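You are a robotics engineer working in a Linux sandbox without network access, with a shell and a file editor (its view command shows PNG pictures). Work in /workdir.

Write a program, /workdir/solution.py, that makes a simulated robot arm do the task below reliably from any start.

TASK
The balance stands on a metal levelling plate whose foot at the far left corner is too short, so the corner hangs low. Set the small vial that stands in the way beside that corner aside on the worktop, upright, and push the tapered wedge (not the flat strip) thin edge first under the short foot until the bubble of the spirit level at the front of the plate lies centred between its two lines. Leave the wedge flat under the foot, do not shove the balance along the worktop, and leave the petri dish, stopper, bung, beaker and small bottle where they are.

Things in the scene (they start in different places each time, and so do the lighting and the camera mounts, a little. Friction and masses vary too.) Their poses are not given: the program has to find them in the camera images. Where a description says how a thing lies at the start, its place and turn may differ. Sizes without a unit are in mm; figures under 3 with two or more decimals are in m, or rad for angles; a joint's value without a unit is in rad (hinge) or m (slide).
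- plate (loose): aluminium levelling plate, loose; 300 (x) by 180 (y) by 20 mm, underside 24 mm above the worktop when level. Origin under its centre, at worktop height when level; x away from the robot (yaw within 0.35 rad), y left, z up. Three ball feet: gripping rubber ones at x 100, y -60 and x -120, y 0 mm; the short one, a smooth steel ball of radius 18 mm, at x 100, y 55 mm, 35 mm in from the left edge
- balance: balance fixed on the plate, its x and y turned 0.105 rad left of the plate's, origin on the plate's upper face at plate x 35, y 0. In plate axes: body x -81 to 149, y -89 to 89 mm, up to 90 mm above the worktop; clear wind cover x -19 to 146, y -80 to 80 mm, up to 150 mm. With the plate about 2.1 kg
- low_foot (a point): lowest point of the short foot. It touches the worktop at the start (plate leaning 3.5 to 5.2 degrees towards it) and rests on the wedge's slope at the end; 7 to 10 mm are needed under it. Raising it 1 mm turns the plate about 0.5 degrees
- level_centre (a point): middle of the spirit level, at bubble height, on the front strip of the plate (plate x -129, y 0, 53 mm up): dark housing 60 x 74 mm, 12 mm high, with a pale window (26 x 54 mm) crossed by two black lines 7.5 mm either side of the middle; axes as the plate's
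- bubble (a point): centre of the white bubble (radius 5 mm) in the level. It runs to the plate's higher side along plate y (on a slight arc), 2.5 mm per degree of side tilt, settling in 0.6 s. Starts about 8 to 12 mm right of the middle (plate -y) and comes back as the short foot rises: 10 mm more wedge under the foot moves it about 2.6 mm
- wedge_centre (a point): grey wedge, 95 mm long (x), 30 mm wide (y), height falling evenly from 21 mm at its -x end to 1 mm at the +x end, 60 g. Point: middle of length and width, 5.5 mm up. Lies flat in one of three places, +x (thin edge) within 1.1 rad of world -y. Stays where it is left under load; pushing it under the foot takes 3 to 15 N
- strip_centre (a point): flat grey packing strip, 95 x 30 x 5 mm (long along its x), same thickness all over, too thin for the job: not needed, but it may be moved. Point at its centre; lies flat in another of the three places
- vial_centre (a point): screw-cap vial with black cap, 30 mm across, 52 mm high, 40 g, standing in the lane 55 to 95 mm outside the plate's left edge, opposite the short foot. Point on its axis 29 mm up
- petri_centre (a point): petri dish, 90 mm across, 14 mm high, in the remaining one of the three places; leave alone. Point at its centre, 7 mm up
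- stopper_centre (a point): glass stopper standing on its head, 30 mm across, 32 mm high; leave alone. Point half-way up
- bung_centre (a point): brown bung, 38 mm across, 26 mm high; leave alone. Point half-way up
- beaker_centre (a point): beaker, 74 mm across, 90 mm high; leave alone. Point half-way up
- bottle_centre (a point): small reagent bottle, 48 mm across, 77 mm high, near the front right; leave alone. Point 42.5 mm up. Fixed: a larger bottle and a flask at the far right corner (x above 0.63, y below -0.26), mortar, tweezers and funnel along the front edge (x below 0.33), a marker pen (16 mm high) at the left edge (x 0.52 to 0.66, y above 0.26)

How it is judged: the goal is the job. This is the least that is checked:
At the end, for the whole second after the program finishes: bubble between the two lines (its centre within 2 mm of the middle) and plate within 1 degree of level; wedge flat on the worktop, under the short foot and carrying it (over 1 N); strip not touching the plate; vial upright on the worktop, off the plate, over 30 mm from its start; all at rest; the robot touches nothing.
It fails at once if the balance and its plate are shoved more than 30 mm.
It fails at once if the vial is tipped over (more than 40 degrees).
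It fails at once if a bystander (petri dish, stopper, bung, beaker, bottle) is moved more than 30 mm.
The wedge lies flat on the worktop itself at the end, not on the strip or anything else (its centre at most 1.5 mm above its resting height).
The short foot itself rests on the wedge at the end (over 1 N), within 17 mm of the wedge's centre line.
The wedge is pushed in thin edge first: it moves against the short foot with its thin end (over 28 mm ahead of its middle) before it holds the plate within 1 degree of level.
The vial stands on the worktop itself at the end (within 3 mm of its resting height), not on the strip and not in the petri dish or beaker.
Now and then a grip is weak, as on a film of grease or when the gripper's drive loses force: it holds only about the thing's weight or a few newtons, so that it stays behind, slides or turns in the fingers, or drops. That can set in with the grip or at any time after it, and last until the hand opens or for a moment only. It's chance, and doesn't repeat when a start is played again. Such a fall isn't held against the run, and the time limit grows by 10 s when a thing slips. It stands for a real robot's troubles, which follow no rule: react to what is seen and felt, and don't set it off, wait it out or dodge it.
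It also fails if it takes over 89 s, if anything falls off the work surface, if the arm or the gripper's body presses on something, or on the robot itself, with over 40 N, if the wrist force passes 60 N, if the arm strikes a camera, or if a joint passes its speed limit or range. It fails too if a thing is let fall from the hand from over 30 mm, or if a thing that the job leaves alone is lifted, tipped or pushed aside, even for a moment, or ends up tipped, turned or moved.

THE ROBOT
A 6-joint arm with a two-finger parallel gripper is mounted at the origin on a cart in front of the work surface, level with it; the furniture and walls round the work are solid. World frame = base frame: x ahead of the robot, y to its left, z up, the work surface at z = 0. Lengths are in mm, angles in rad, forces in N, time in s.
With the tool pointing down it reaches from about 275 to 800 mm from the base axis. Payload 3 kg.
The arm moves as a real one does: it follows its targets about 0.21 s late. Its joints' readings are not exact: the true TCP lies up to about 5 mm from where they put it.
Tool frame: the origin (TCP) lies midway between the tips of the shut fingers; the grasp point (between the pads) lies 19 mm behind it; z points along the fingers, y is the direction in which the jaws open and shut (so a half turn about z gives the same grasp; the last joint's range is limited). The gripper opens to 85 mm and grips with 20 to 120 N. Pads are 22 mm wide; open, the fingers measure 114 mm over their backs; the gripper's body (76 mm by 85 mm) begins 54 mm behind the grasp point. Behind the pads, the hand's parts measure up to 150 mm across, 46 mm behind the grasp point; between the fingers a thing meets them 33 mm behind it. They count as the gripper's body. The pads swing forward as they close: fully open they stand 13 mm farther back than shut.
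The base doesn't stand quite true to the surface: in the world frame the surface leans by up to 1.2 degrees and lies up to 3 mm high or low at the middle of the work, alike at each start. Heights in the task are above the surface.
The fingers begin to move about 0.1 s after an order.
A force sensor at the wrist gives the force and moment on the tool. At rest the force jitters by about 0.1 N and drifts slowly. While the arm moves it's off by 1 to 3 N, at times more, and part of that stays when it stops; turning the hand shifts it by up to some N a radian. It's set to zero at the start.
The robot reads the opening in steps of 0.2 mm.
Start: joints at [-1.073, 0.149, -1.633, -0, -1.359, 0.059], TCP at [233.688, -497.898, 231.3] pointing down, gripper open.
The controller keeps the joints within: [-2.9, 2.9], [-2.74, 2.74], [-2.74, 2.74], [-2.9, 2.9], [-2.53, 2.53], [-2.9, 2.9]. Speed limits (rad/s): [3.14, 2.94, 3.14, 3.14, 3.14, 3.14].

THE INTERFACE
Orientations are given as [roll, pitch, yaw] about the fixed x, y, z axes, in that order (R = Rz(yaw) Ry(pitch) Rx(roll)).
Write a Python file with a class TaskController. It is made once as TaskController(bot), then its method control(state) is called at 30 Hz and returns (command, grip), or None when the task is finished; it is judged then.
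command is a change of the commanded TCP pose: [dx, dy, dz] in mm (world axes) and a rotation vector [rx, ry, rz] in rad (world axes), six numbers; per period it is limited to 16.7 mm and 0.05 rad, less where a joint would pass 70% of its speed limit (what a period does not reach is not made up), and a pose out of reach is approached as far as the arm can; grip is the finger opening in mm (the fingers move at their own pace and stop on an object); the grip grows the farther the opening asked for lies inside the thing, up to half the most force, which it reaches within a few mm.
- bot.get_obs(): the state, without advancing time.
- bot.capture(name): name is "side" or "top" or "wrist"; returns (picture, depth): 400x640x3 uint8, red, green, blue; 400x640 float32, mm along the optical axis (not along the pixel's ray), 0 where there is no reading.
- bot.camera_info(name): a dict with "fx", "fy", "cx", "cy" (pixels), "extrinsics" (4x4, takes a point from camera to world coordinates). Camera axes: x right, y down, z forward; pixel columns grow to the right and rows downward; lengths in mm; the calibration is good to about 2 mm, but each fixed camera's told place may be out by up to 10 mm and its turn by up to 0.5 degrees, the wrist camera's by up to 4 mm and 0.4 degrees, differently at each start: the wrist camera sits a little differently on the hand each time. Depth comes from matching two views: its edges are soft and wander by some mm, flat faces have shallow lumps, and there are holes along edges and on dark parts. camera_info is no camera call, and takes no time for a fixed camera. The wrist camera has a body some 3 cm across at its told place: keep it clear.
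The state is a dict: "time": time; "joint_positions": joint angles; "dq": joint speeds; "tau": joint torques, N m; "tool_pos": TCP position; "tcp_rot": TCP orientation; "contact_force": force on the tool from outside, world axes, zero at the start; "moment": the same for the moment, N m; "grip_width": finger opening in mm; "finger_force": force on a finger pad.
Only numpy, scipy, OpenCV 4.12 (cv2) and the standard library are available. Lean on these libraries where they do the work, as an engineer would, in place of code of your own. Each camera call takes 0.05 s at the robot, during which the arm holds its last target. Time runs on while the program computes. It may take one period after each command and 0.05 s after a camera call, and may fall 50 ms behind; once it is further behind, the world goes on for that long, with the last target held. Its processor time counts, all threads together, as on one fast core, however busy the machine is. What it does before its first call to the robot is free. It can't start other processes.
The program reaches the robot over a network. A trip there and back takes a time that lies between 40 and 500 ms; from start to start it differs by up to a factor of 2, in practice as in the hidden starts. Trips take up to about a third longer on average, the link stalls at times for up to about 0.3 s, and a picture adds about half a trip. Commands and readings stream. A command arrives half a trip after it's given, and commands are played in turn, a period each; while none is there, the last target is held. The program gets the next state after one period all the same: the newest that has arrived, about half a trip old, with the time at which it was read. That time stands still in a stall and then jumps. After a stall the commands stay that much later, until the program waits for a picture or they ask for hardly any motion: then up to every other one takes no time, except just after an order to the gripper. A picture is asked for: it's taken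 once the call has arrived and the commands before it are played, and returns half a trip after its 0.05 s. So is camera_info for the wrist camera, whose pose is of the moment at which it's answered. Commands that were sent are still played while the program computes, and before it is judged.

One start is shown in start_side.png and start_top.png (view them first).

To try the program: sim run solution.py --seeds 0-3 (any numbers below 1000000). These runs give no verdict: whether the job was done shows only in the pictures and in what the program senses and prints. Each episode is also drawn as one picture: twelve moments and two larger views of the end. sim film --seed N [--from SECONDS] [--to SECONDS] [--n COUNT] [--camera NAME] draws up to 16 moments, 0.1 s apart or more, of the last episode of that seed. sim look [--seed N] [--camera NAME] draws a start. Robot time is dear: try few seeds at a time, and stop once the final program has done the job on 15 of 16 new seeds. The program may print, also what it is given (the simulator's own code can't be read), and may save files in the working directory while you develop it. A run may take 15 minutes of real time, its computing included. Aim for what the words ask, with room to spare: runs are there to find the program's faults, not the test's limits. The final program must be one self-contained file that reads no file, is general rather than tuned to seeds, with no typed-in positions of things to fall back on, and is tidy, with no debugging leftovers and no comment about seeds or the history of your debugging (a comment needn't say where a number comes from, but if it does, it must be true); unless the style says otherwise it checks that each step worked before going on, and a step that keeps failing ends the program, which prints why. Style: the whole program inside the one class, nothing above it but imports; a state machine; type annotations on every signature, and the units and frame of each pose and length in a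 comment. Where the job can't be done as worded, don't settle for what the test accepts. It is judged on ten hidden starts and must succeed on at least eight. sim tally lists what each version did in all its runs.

View /workdir/start_side.png

View /workdir/start_top.png

```bash
cd /workdir; ls -la; sim --help; sim run --help; sim look --help; sim film --help; nproc; python3 -c "import numpy,scipy,cv2;print(numpy.__version__,scipy.__version__,cv2.__version__)"; python3 -c "import matplotlib"
```

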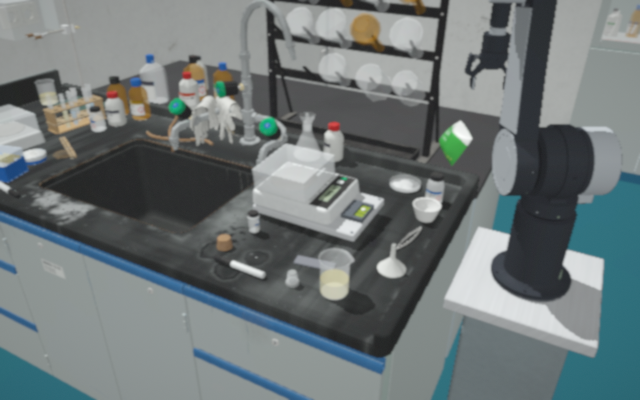

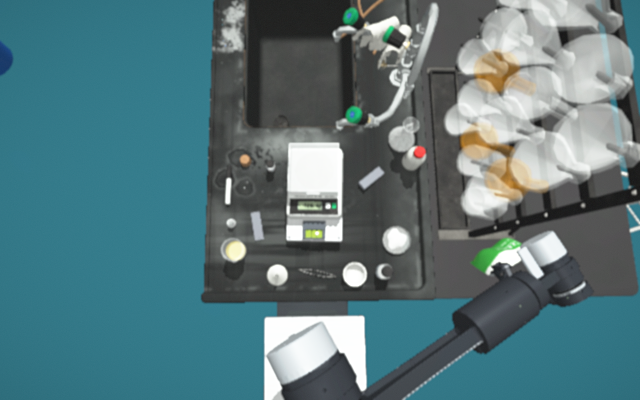

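```text
total 620
drwxr-xr-x  3 agent agent   4096 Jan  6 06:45 .
drwxr-xr-x 23 root  root    4096 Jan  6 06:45 ..
drwxr-xr-x  2 agent agent   4096 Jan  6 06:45 pics
-rw-r--r--  1 agent agent 295367 Jan  1  1970 start_side.png
-rw-r--r--  1 agent agent 319922 Jan  1  1970 start_top.png
usage: sim [-h] {run,look,film,tally} ...

positional arguments:
  {run,look,film,tally}

options:
  -h, --help            show this help message and exit
usage: sim run [-h] [--seeds SEEDS] [--film] program

positional arguments:
  program

options:
  -h, --help     show this help message and exit
  --seeds SEEDS
  --film
usage: sim look [-h] [--seed SEED] [--camera CAMERA]

options:
  -h, --help       show this help message and exit
  --seed SEED
  --camera CAMERA
usage: sim film [-h] [--seed SEED] [--from START] [--to STOP] [--n N]
                [--camera CAMERA]

options:
  -h, --help       show this help message and exit
  --seed SEED
  --from START
  --to STOP
  --n N
  --camera CAMERA
4
2.3.5 1.16.1 4.12.0
Traceback (most recent call last):
  File "<string>", line 1, in <module>
    import matplotlib
ModuleNotFoundError: No module named 'matplotlib'
```

```bash
cd /workdir; for s in 1 2; do sim look --seed $s --camera top; done; sim look --seed 1 --camera wrist; sim look --seed 3; ls pics; sim tally
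```

```text
picture: /workdir/pics/look_1.png
picture: /workdir/pics/look_2.png
picture: /workdir/pics/look_3.png
picture: /workdir/pics/look_4.png
look_1.png
look_2.png
look_3.png
look_4.png
no runs yet
```

View /workdir/pics/look_1.png

View /workdir/pics/look_2.png

View /workdir/pics/look_3.png

View /workdir/pics/look_4.png

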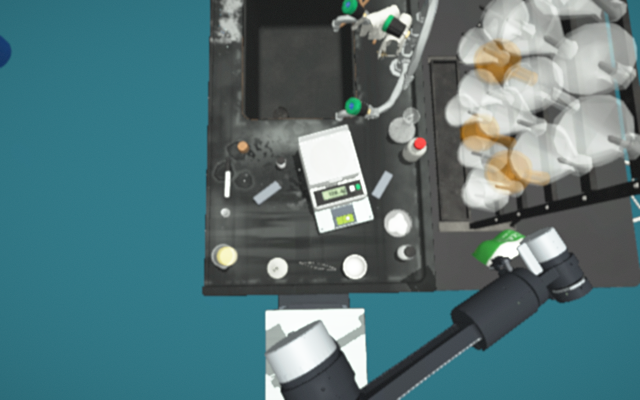

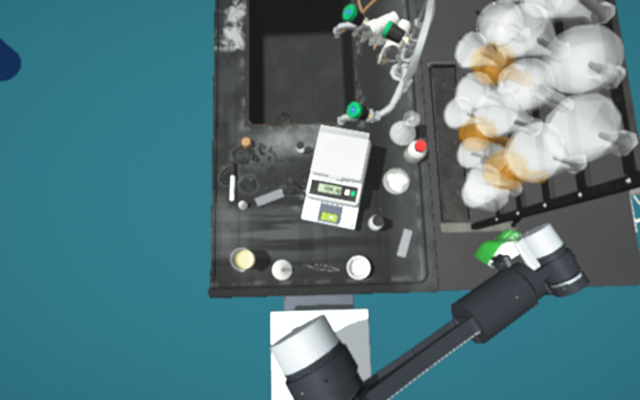

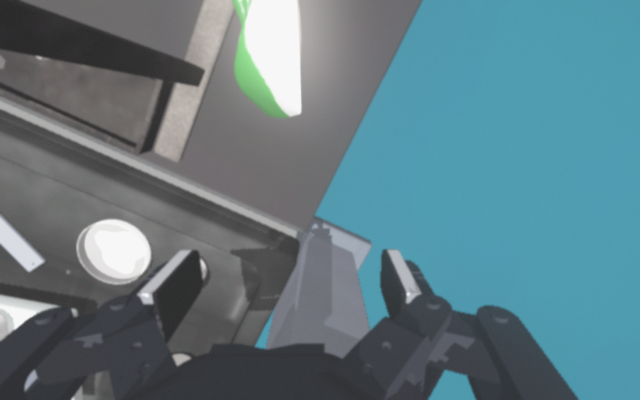

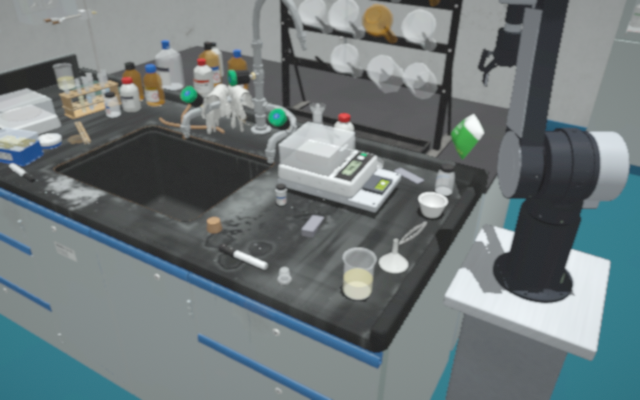

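```bash
cd /workdir; mkdir -p dev data; cat > dev/probe0.py <<'E'
import numpy as np, pickle, time, os
class TaskController:
    def __init__(s,bot): s.bot=bot
    def control(s,st):
        np.set_printoptions(precision=3,suppress=True)
        print(st)
        d={'st':st}
        for n in ['top','side','wrist']:
            d[n]=(s.bot.capture(n),s.bot.camera_info(n)); print(n,d[n][1], s.bot.get_obs()['time'])
        pickle.dump(d,open('/workdir/data/p0_%d.pkl'%len([f for f in os.listdir('/workdir/data') if f.startswith('p0')]),'wb'))
        return None
E
time sim run dev/probe0.py --seeds 1; ls data
```

```text
seed 1: ran (2.0 s)
  peaks (forces smoothed over 0.04 s; joint_speed as a share of its limit): {'wrist_N': 0.02, 'joint_speed': 0.0}
  printed:
    {'time': 0.0, 'joint_positions': array([-1.073,  0.15 , -1.634,  0.   , -1.36 ,  0.059]), 'dq': array([-0.001,  0.001, -0.003, -0.001,  0.004,  0.003]), 'tau': array([ -0.229, -34.355,  25.487,  -0.746,   0.061,   0.037]), 'tool_pos': array([ 233.591, -497.655,  230.75 ]), 'tcp_rot': array([-3.142,  0.001, -1.132]), 'contact_force': array([0., 0., 0.]), 'moment': array([0.008, 0.006, 0.003]), 'finger_force': 0.0, 'grip_width': 85.462}
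    top {'fx': 407.70132313561265, 'fy': 407.70132313561265, 'cx': 314.45129047719354, 'cy': 200.79828845574343, 'extrinsics': array([[  -0.019,   -0.988,    0.155,  285.78 ],
           [  -1.   ,    0.02 ,    0.008,   -5.35 ],
           [  -0.011,   -0.155,   -0.988, 1351.233],
           [   0.   ,    0.   ,    0.   ,    1.   ]])} 0.15
    side {'fx': 513.3010889342834, 'fy': 513.3010889342834, 'cx': 328.9903535535375, 'cy': 195.42027314642962, 'extrinsics': array([[  -0.899,   -0.22 ,    0.379,  -11.982],
           [  -0.438,    0.478,   -0.761, 1007.432],
           [  -0.014,   -0.85 ,   -0.526,  761.866],
           [   0.   ,    0.   ,    0.   ,    1.   ]])} 0.3583
    wrist {'fx': 303.030792985529, 'fy': 303.030792985529, 'cx': 322.5613445107289, 'cy': 194.67449843815922, 'extrinsics': array([[  -0.905,   -0.407,   -0.122,  253.281],
           [  -0.425,    0.868,    0.258, -567.74 ],
           [   0.   ,    0.285,   -0.958,  374.183],
           [   0.   ,    0.   ,    0.   ,    1.   ]])} 0.65
1 run
p0_0.pkl

real	0m7.988s
user	0m0.043s
sys	0m0.014s
```

```bash
cd /workdir; cat > dev/v.py <<'E'
import numpy as np, cv2, pickle
def cloud(depth,info):
    v,u=np.mgrid[:400,:640]
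    P=np.stack([(u-info['cx'])/info['fx']*depth,(v-info['cy'])/info['fy']*depth,depth],-1)
    T=np.array(info['extrinsics']); return P@T[:3,:3].T+T[:3,3]
def hvis(depth,info,lo=-10,hi=160):
    z=cloud(depth,info)[...,2]
    im=cv2.applyColorMap(np.clip((z-lo)/(hi-lo)*255,0,255).astype(np.uint8),cv2.COLORMAP_TURBO); im[depth==0]=0
    return im
E
cat > dev/a.py <<'E'
from v import *
d=pickle.load(open('../data/p0_0.pkl','rb'))
(rgb,dep),info=d['top']
c=lambda im:cv2.resize(im[90:310,190:450],None,fx=3,fy=3,interpolation=cv2.INTER_NEAREST)
a=np.hstack([c(rgb[...,::-1]),c(hvis(dep,info))])
(rgb,dep),info=d['wrist']
b=np.hstack([rgb[...,::-1],hvis(dep,info,-10,60),np.zeros((400,280,3),np.uint8)])
cv2.imwrite('../pics/a.png',np.vstack([a,b]))
E
cd dev; python3 a.py
```

View /workdir/pics/a.png

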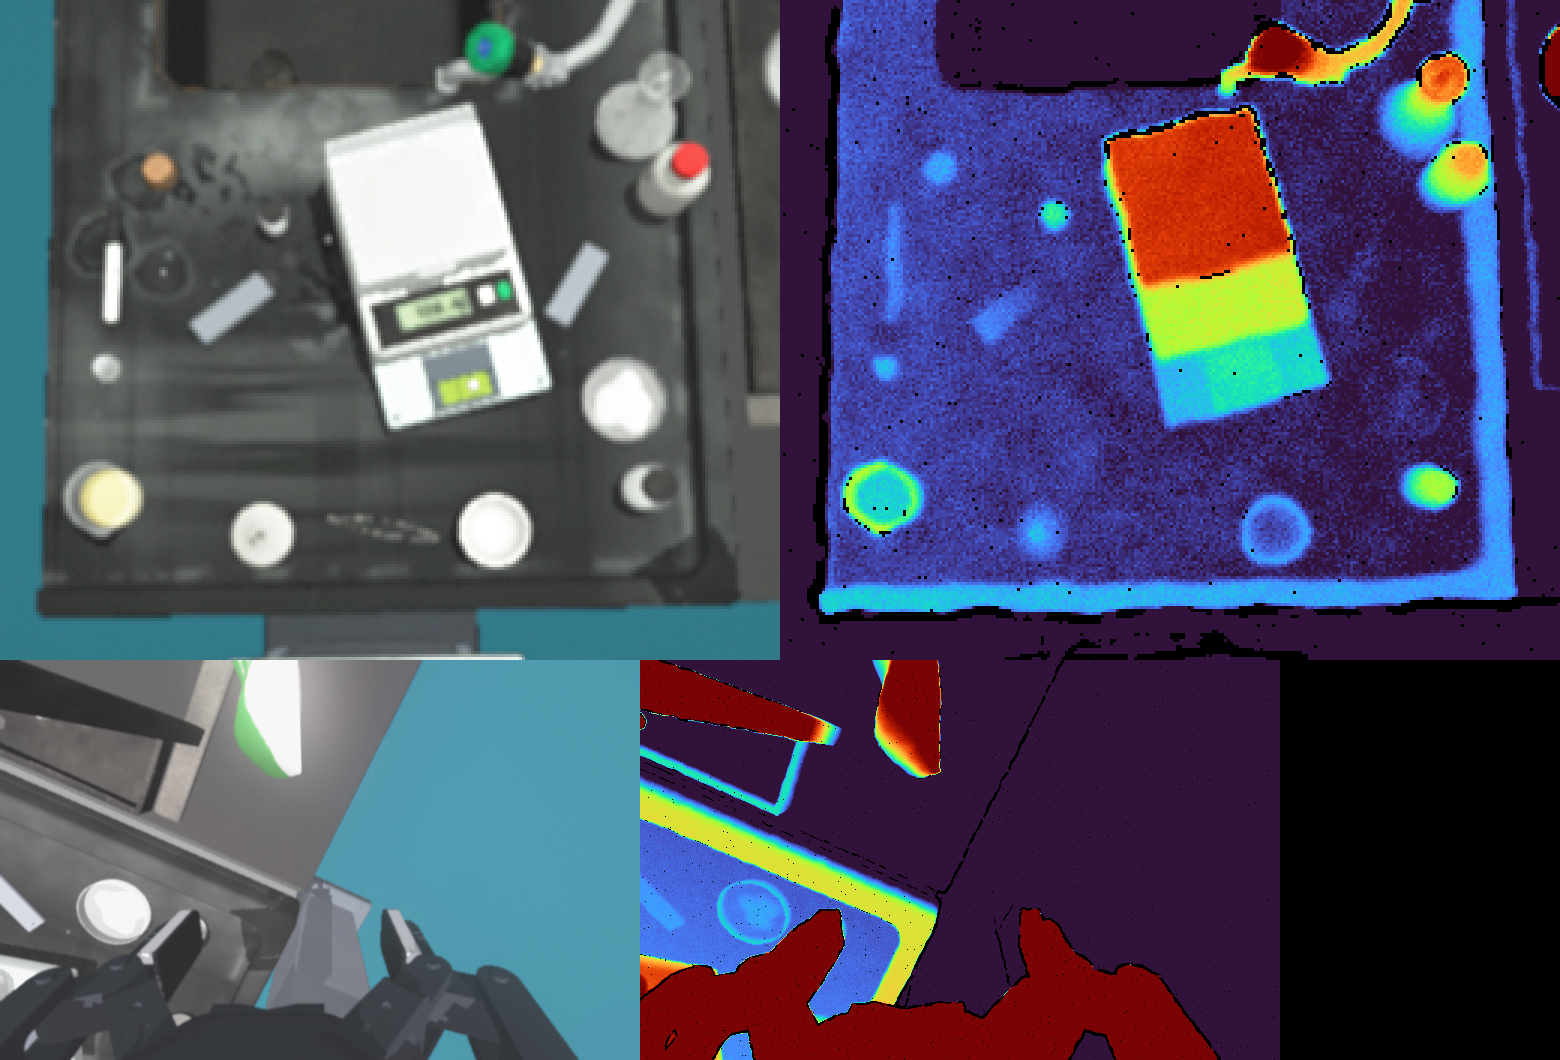

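```bash
cd /workdir; cat > dev/probe1.py <<'E'
import numpy as np, pickle, os, cv2
from scipy.spatial.transform import Rotation as Ro
from scipy import ndimage as ni
def cloud(depth,info):
    v,u=np.mgrid[:400,:640]
    P=np.stack([(u-info['cx'])/info['fx']*depth,(v-info['cy'])/info['fy']*depth,depth],-1)
    T=np.array(info['extrinsics']); return P@T[:3,:3].T+T[:3,3]
def R(yaw,tilt=0): return Ro.from_euler('xyz',[np.pi,tilt,yaw])
class TaskController:
    def __init__(s,bot): s.bot=bot; s.g=s.run(); s.grip=85; s.log=[]; s.shots={}
    def control(s,st):
        s.st=st
        c=next(s.g,None)
        if c is None:
            pickle.dump((s.shots,s.log),open('/workdir/data/p1_%d.pkl'%len([f for f in os.listdir('/workdir/data') if f.startswith('p1')]),'wb')); return None
        s.log.append((st,s.p.copy()))
        return c,s.grip
    def move(s,p,r,v=300):
        p=np.array(p,float); d=p-s.p; w=(r*s.r.inv()).as_rotvec()
        n=int(max(np.linalg.norm(d)/v,np.linalg.norm(w)/0.9,0.3)*30*1.5)
        u=np.linspace(0,1,n+1); u=np.diff(u*u*(3-2*u))
        for k in u:
            s.p=s.p+d*k; yield np.r_[d*k,w*k]
        s.r=r
    def shot(s,name,cam='wrist'):
        for i in range(20): yield np.zeros(6)
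        t=s.st['time']
        im=s.bot.capture(cam); info=s.bot.camera_info(cam); st=s.bot.get_obs()
        s.shots[name]=(im,info,st)
        print(name,round(t,2),round(st['time'],2),(st['tool_pos']-s.p).round(2),(Ro.from_euler('xyz',st['tcp_rot'])*s.r.inv()).as_rotvec().round(4),st['joint_positions'].round(2),st['contact_force'].round(1))
    def run(s):
        s.p=s.st['tool_pos'].copy(); s.r=Ro.from_euler('xyz',s.st['tcp_rot'])
        yield from s.shot('top','top'); yield from s.shot('start')
        (rgb,dep),info,_=s.shots['top']; P=cloud(dep,info)
        m=(P[...,2]>25)&(P[...,2]<175)&(P[...,0]>330)&(P[...,0]<780)&(abs(P[...,1])<300)&(dep>0)
        l,n=ni.label(ni.binary_opening(m,iterations=3)); k=np.argmax(np.bincount(l.ravel())[1:])+1
        c,sz,a=cv2.minAreaRect(P[l==k][:,:2].astype(np.float32)); a=(np.radians(a)+np.pi/4)%(np.pi/2)-np.pi/4
        print(c,sz,a)
        W=lambda x,y,z:np.array([c[0]+x*np.cos(a)-y*np.sin(a),c[1]+x*np.sin(a)+y*np.cos(a),z])
        Y=a+np.pi/2
        yield from s.move([380,-250,260],R(0.3))
        yield from s.move(W(-129,-60,200),R(Y)); yield from s.shot('level200')
        yield from s.move(W(-150,-60,130),R(Y)); yield from s.shot('level130')
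        yield from s.move(W(-150,0,200),R(Y))
        yield from s.move(W(-40,160,200),R(Y)); yield from s.shot('mid200')
        yield from s.move(W(90,170,170),R(Y)); yield from s.shot('lane170')
        yield from s.move(W(100,180,90),R(Y,0.26)); yield from s.shot('vial90')
        s.grip=0
        yield from s.move(W(100,220,70),R(Y,0.45)); yield from s.shot('push70'); yield from s.shot('side','side')
        s.grip=10
        yield from s.shot('push70b')
        yield from s.move(W(50,200,120),R(Y+0.0,0.45)); yield from s.shot('push120')
E
sed -i 's/\[np.pi,tilt,yaw\]/[np.pi,tilt,yaw]/' dev/probe1.py
python3 -c "
from scipy.spatial.transform import Rotation as Ro;import numpy as np
print(Ro.from_euler('xyz',[np.pi,0.4,np.pi/2]).as_matrix().round(2))"
```

```text
[[ 0.    1.    0.  ]
 [ 0.92 -0.   -0.39]
 [-0.39  0.   -0.92]]
```

```bash
cd /workdir; time sim run dev/probe1.py --seeds 2; cat > dev/a.py <<'E'
from v import *
import sys
shots,log=pickle.load(open('../data/p1_0.pkl','rb'))
rows=[]
for n in ['level200','level130','mid200','lane170','vial90','push70','push120','side']:
    (rgb,dep),info,st=shots[n]
    rows.append(np.hstack([rgb[...,::-1],hvis(dep,info)]))
cv2.imwrite('../pics/a.png',np.vstack(rows[:4]));cv2.imwrite('../pics/b.png',np.vstack(rows[4:]))
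E
cd dev; python3 a.py
```

View /workdir/pics/a.png

View /workdir/pics/b.png

```text
seed 2: ran (19.6 s, 0.08 s of it while the program computed)
  peaks (forces smoothed over 0.04 s; joint_speed as a share of its limit): {'wrist_N': 1.71, 'joint_speed': 0.27}
  printed:
    top 0.62 0.82 [-0.   -0.01  0.  ] [-0. -0. -0.] [-1.07  0.15 -1.63  0.   -1.36  0.06] [0.2 0.1 0. ]
    start 1.48 1.78 [-0.01 -0.01  0.  ] [-0. -0. -0.] [-1.07  0.15 -1.63  0.   -1.36  0.06] [ 0.1  0.1 -0.1]
    (597.9280395507812, -68.982666015625) (194.71908569335938, 332.7847595214844) -0.24580257807937045
    level200 6.52 6.81 [-0.13 -0.08  0.34] [ 0.0016  0.0001 -0.0002] [-0.14 -0.05 -1.9   0.   -1.29 -1.46] [-1.2  1.3  0. ]
    level130 7.92 8.22 [ 0.24 -0.13  0.67] [ 0.0014 -0.0006 -0.0001] [-0.13 -0.03 -2.03  0.   -1.14 -1.46] [-1.5  1.4  0. ]
    mid200 10.28 10.57 [-0.01 -0.12  0.57] [ 0.0017 -0.0002 -0.0003] [ 0.21  0.31 -1.5   0.   -1.32 -1.11] [-1.3  1.3 -0.2]
    lane170 11.91 12.19 [-0.02 -0.02  0.62] [ 0.0017 -0.0002 -0.0002] [ 0.15  0.67 -1.08  0.   -1.39 -1.18] [-1.4  1.6  0.1]
    vial90 13.29 13.58 [ 0.14 -0.36  0.78] [ 0.0012 -0.0005 -0.    ] [ 0.25  0.87 -0.99 -0.23 -1.42 -1.03] [-1.7  1.2 -0.3]
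    push70 14.68 14.97 [ 0.11 -0.43  0.69] [ 0.0011 -0.0004 -0.0002] [ 0.35  1.06 -0.76 -0.37 -1.58 -0.93] [-1.5  1.4 -0.5]
    side 15.63 15.83 [ 0.1  -0.24  0.56] [ 0.001  -0.0003  0.    ] [ 0.35  1.06 -0.76 -0.37 -1.58 -0.93] [-1.4  1.6 -0.3]
    push70b 16.51 16.79 [ 0.09 -0.24  0.55] [ 0.001  -0.0003  0.    ] [ 0.35  1.06 -0.76 -0.37 -1.58 -0.93] [-1.4  1.7 -0.4]
    push120 17.9 18.18 [ 0.29 -0.57  0.4 ] [-0.0003 -0.      0.0001] [ 0.36  0.84 -1.02 -0.36 -1.55 -0.9 ] [-1.2  1.4 -0.3]
seed 2 drawn, picture: /workdir/pics/film_2_2.png
1 run

real	0m44.041s
user	0m0.039s
sys	0m0.016s
```

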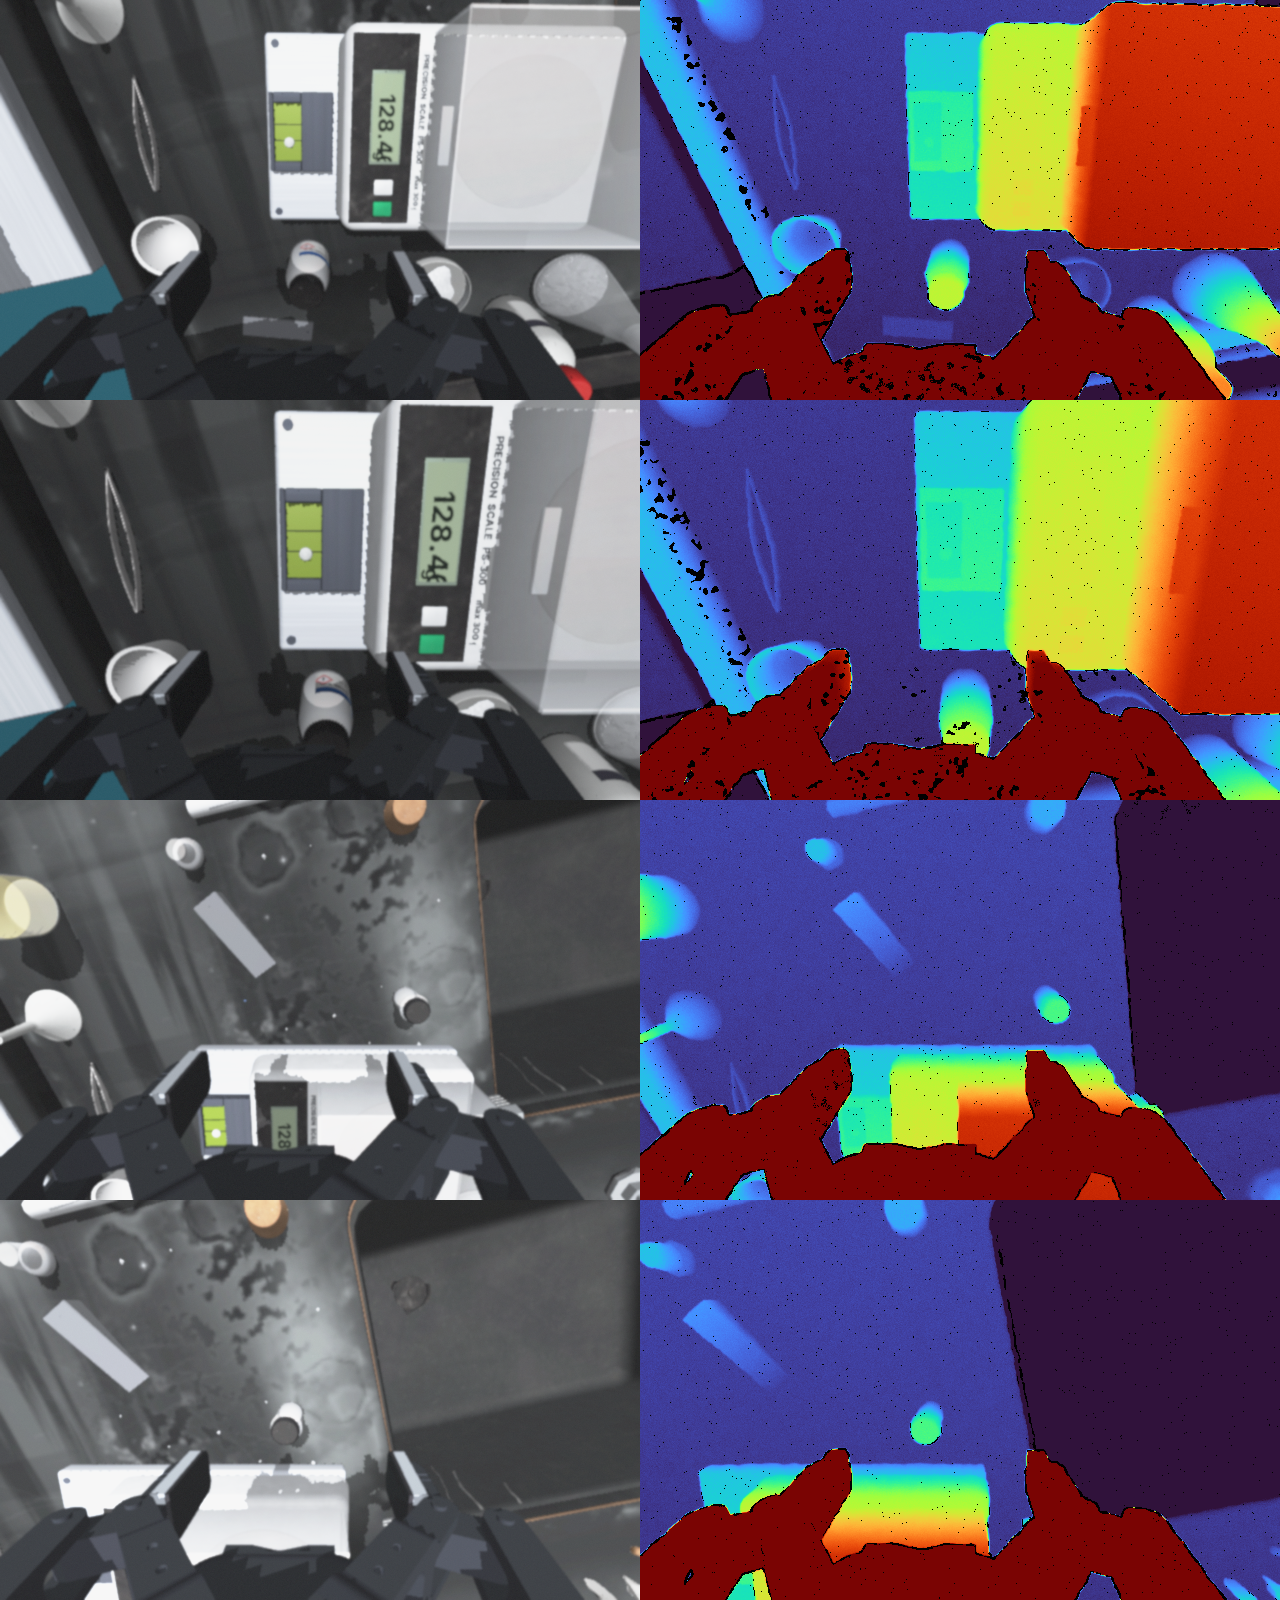

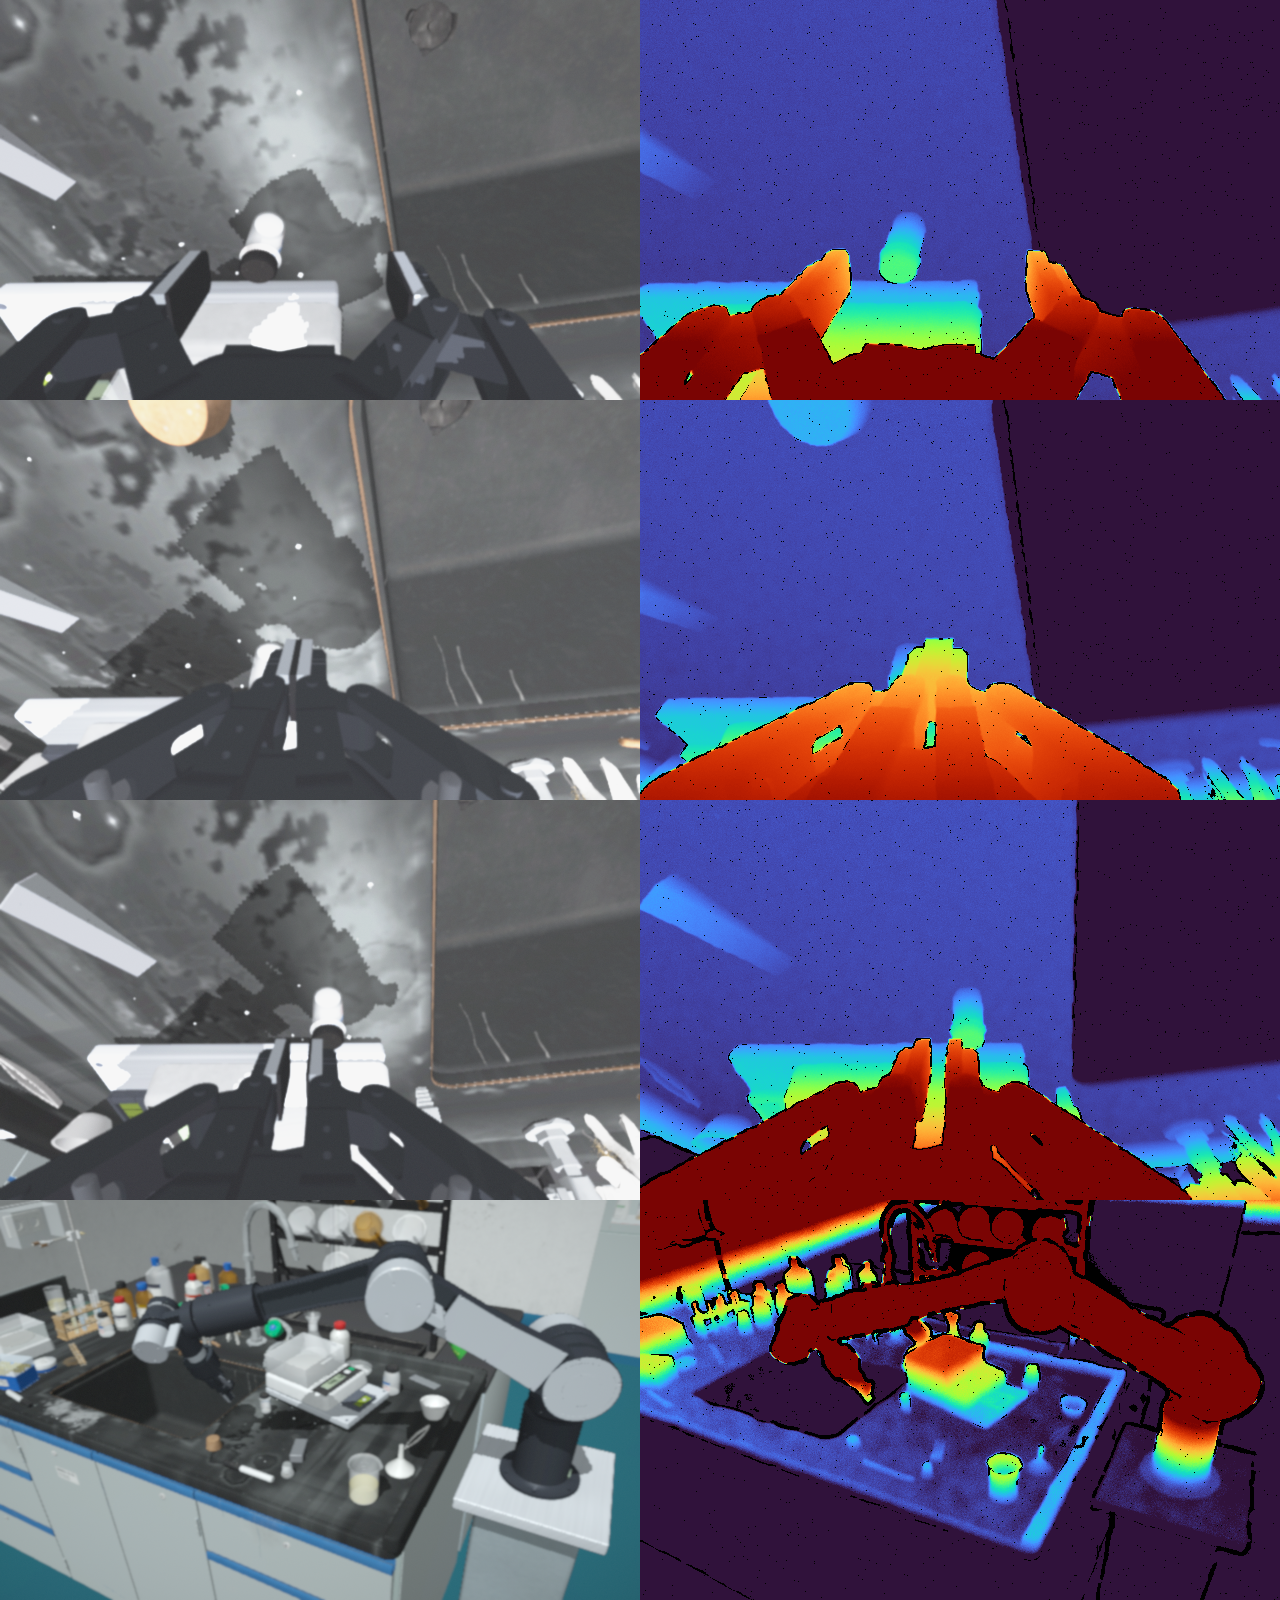

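```bash
cd /workdir/dev; cat > a.py <<'E'
from v import *
from scipy.spatial.transform import Rotation as Ro
np.set_printoptions(precision=2,suppress=True)
shots,log=pickle.load(open('../data/p1_0.pkl','rb'))
d=pickle.load(open('../data/p0_0.pkl','rb'))
shots['s1']=(d['wrist'][0],d['wrist'][1],d['st'])
def scat(P,C,ax,lim,s):
    im=np.full((int((lim[3]-lim[2])*s),int((lim[1]-lim[0])*s),3),255,np.uint8)
    for g in range(-300,300,10):
        col=(255,150,150) if g==0 else (225,225,225)
        cv2.line(im,(int((g-lim[0])*s),0),(int((g-lim[0])*s),2000),col);cv2.line(im,(0,int((lim[3]-g)*s)),(2000,int((lim[3]-g)*s)),col)
    for p,c in zip(P,C):
        cv2.circle(im,(int((p[ax[0]]-lim[0])*s),int((lim[3]-p[ax[1]])*s)),1,tuple(int(x) for x in c[::-1]),-1)
    return im
rows=[]
for n in ['s1','start','push70','push70b']:
    (rgb,dep),info,st=shots[n]
    R=Ro.from_euler('xyz',st['tcp_rot']).as_matrix(); T=np.array(info['extrinsics'])
    print(n,(T[:3,3]-st['tool_pos'])@R,Ro.from_matrix(R.T@T[:3,:3]).as_euler('xyz',degrees=True),info['fx'],info['cx'],info['cy'],st['grip_width'])
    P=(cloud(dep,info)-st['tool_pos'])@R
    m=(dep>0)&(dep<200)&(P[...,2]>-60)&(P[...,2]<10)
    rows.append(np.hstack([scat(P[m],rgb[m],(1,2),(-70,70,-60,10),5),scat(P[m],rgb[m],(0,2),(-30,30,-60,10),5),scat(P[m&(P[...,2]>-40)],rgb[m&(P[...,2]>-40)],(1,0),(-70,70,-35,35),5)]))
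cv2.imwrite('../pics/a.png',np.vstack(rows))
(rgb,dep),info,st=shots['level130']
a=cv2.resize(rgb[75:205,260:390,::-1],None,fx=5,fy=5,interpolation=cv2.INTER_NEAREST)
b=cv2.resize(hvis(dep,info,35,65)[75:205,260:390],None,fx=5,fy=5,interpolation=cv2.INTER_NEAREST)
cv2.imwrite('../pics/b.png',np.hstack([a,b]))
for n in shots:
    (rgb,dep),info,st=shots[n]
    P=cloud(dep,info)[dep>0]; P=P[(abs(P[:,2])<20)&(P[:,0]>300)&(P[:,0]<760)&(abs(P[:,1])<330)]
    A=np.c_[P[:,0]-550,P[:,1],np.ones(len(P))];k=np.ones(len(P),bool)
    for t in [8,4,3,2,2,2]:
        c=np.linalg.lstsq(A[k],P[k,2],rcond=None)[0];r=P[:,2]-A@c;k=abs(r)<t
    print(n,c*[1000,1000,1],r[k].std(),k.mean())
E
python3 a.py
```

View /workdir/pics/a.png

View /workdir/pics/b.png

```text
s1 [  71.66   11.95 -143.51] [-16.51   0.03  90.  ] 303.030792985529 322.5613445107289 194.67449843815922 85.462
start [  71.66   11.95 -143.51] [-16.51   0.03  90.  ] 303.030792985529 322.5613445107289 194.67449843815922 84.968
push70 [  71.66   11.96 -143.52] [-16.51   0.03  90.  ] 303.030792985529 322.5613445107289 194.67449843815922 0.0
push70b [  71.65   11.96 -143.51] [-16.51   0.03  90.  ] 303.030792985529 322.5613445107289 194.67449843815922 9.879999999999999
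top [ 6.13 13.97 12.52] 1.1304655285555454 0.4682699499453426
start [-1.89 14.52 -1.53] 0.7693995658944486 0.7979738736336977
level200 [ 4.36 10.79 -0.45] 0.7554749141835924 0.8845014463457986
level130 [ 3.41 10.36 -0.97] 0.6988967886634436 0.9247082809968508
mid200 [ 3.22  8.97 -0.5 ] 0.7456242271739723 0.928244716780855
lane170 [ 3.08  9.27 -0.57] 0.717770762700158 0.9215215901302262
vial90 [5.56 7.84 0.08] 0.6409865376642943 0.956393732212372
push70 [7.65 7.36 0.83] 0.5799454269439945 0.9622458857696031
side [ 8.36 17.42 -4.93] 1.111540171714447 0.5110903186746656
push70b [8.07 7.73 1.08] 0.5827531170633568 0.9627698235979556
push120 [ 8.23 10.61  1.2 ] 0.6433954036816287 0.9383614363858414
s1 [-0.27 17.05  3.1 ] 0.8145327821658951 0.7407039062931654
```

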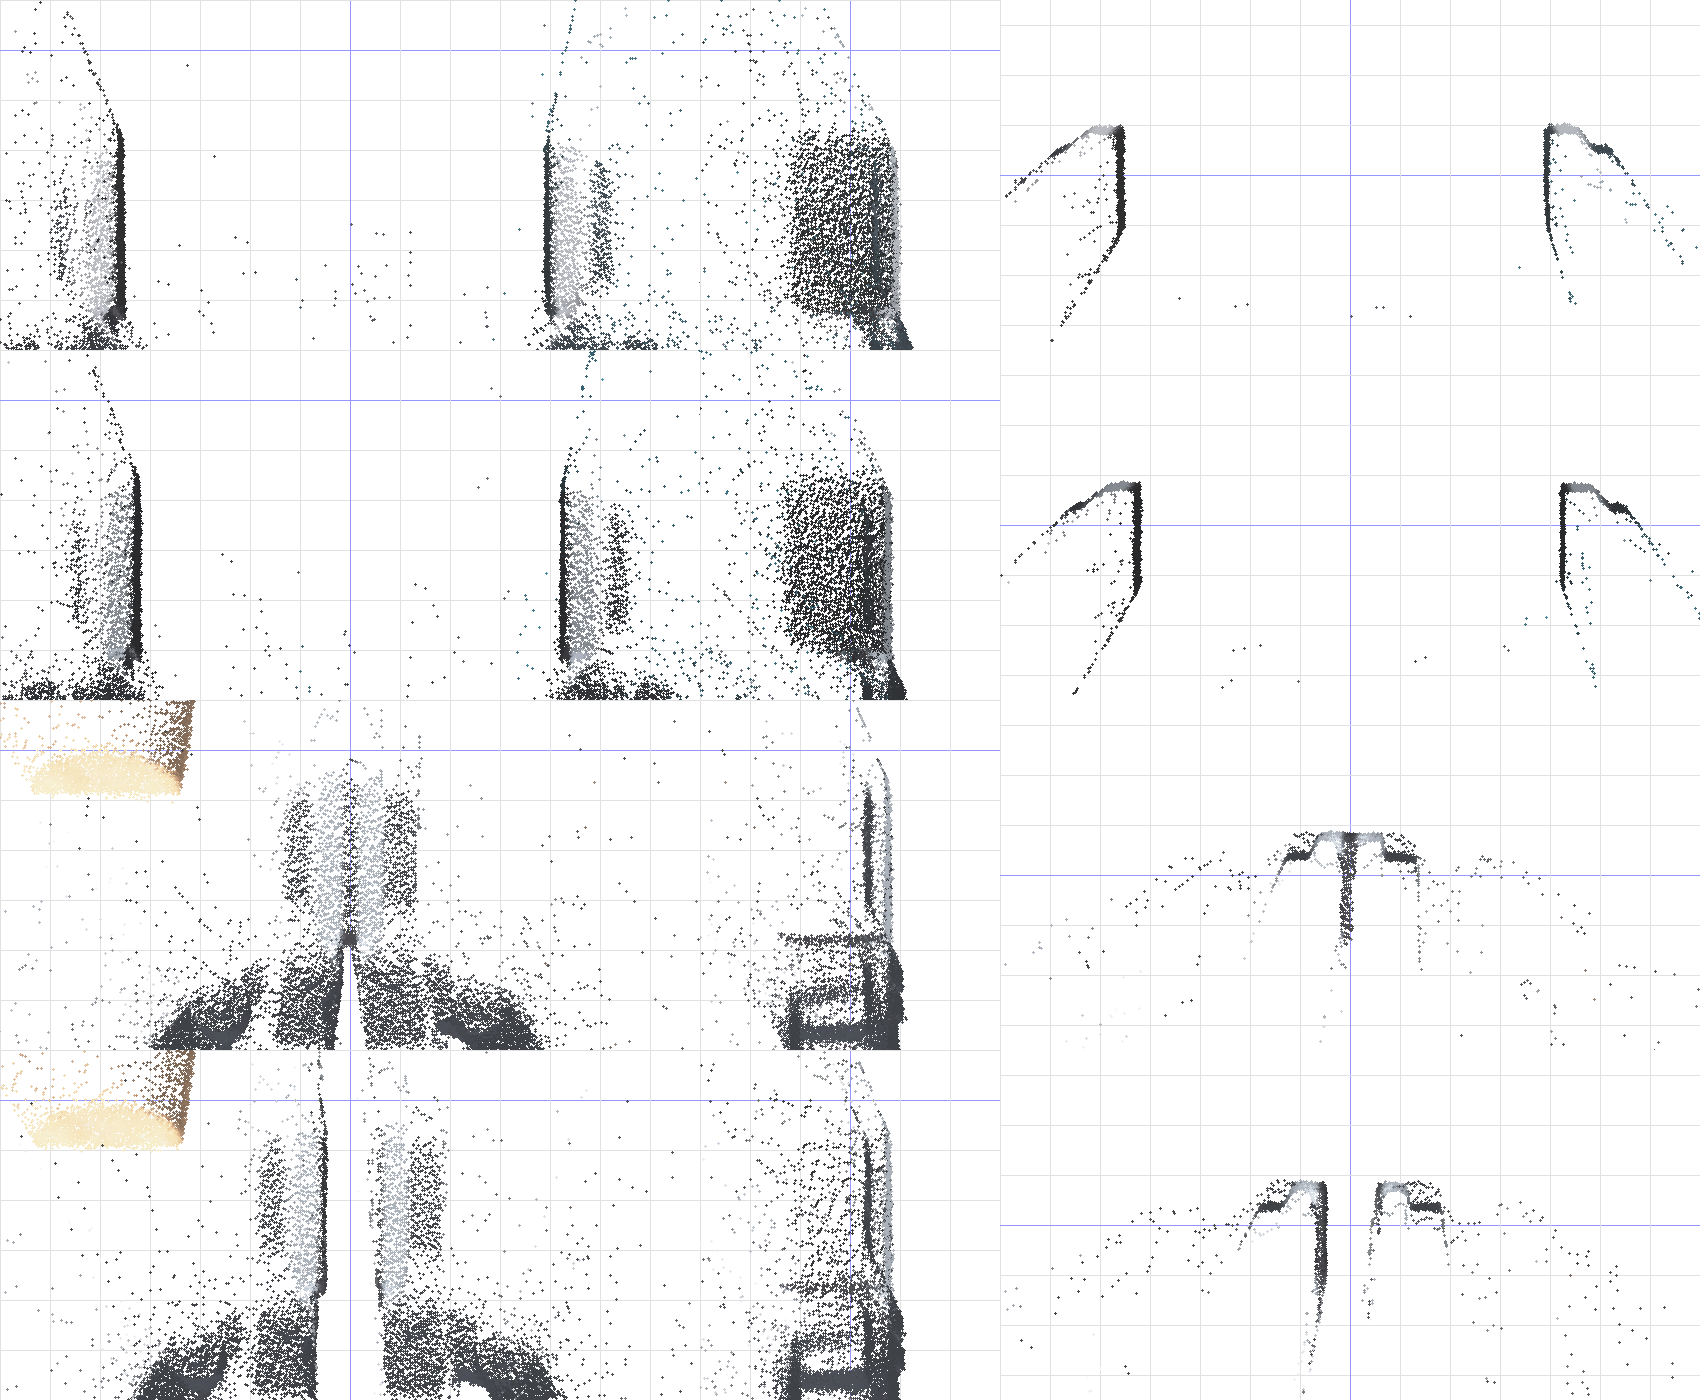

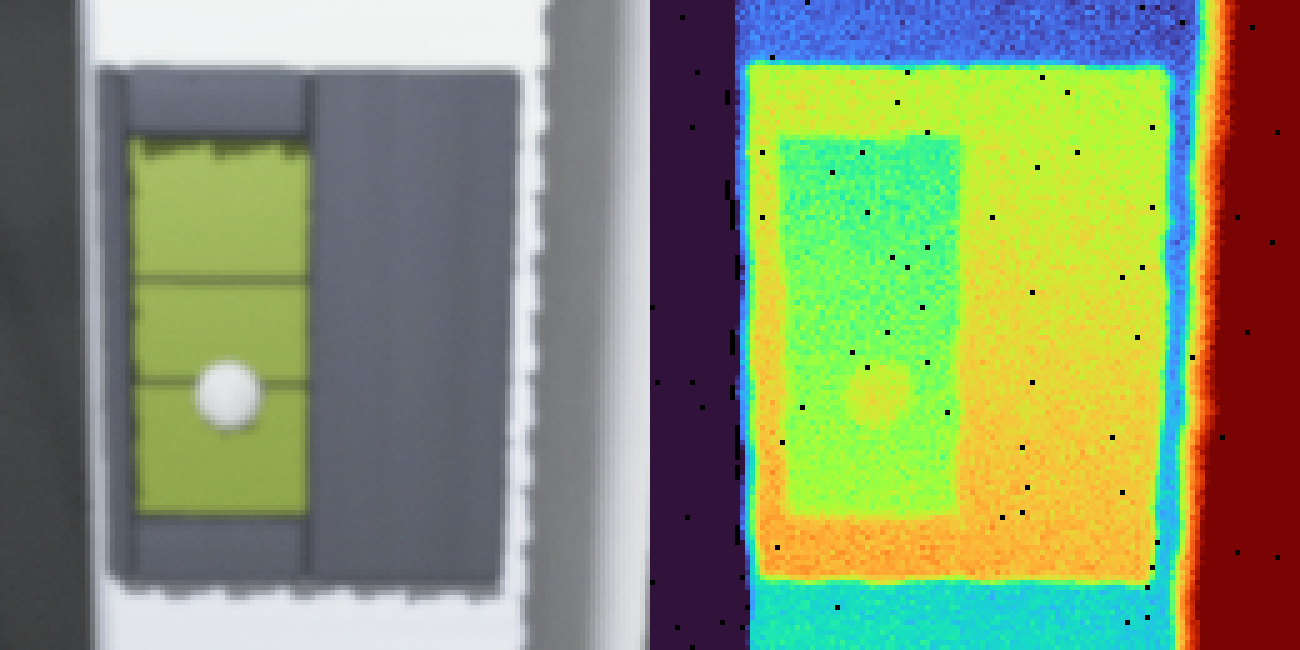

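```bash
cd /workdir; cat > dev/probe0.py <<'E'
import numpy as np, pickle, time, os
class TaskController:
    def __init__(s,bot): s.bot=bot
    def control(s,st):
        d={'st':st}
        for n in ['top','wrist']:
            d[n]=(s.bot.capture(n),s.bot.camera_info(n))
        k=int(d['top'][0][0].astype(int).sum()%100000)
        print(k,s.bot.get_obs()['time'])
        pickle.dump(d,open('/workdir/data/s_%d.pkl'%k,'wb'))
        return None
E
sim run dev/probe0.py --seeds 3-14 | grep -v -e peaks -e printed | paste - -; cd dev; cat > a.py <<'E'
from v import *
import glob
ims=[]
for f in sorted(glob.glob('../data/s_*.pkl')):
    d=pickle.load(open(f,'rb'));(rgb,dep),info=d['top']
    T=np.linalg.inv(info['extrinsics'])
    X,Y=np.meshgrid(np.arange(850,230,-1.5),np.arange(380,-380,-1.5),indexing='ij')
    Q=np.stack([X,Y,0*X+10],-1)@T[:3,:3].T+T[:3,3]
    im=cv2.remap(rgb[...,::-1],(Q[...,0]/Q[...,2]*info['fx']+info['cx']).astype('f4'),(Q[...,1]/Q[...,2]*info['fy']+info['cy']).astype('f4'),cv2.INTER_LINEAR)
    cv2.putText(im,f[10:-4],(5,20),0,0.6,(0,255,255));ims.append(im)
cv2.imwrite('../pics/a.png',np.vstack([np.hstack(ims[i:i+4]) for i in (0,4,8)]))
E
python3 a.py
```

View /workdir/pics/a.png

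```text
seed 3: ran (1.94 s)	    84772 0.575
seed 4: ran (1.78 s)	    97637 0.4417
seed 5: ran (1.96 s)	    99177 0.5833
seed 6: ran (1.72 s)	    794 0.3833
seed 7: ran (1.84 s)	    24690 0.4833
seed 8: ran (1.77 s)	    24296 0.4333
seed 9: ran (1.88 s)	    66139 0.525
seed 10: ran (1.75 s)	    58872 0.4083
seed 11: ran (1.8 s)	    10526 0.45
seed 12: ran (1.92 s)	    954 0.5583
seed 13: ran (1.79 s)	    18429 0.4417
seed 14: ran (1.79 s)	    59067 0.45
12 run
```

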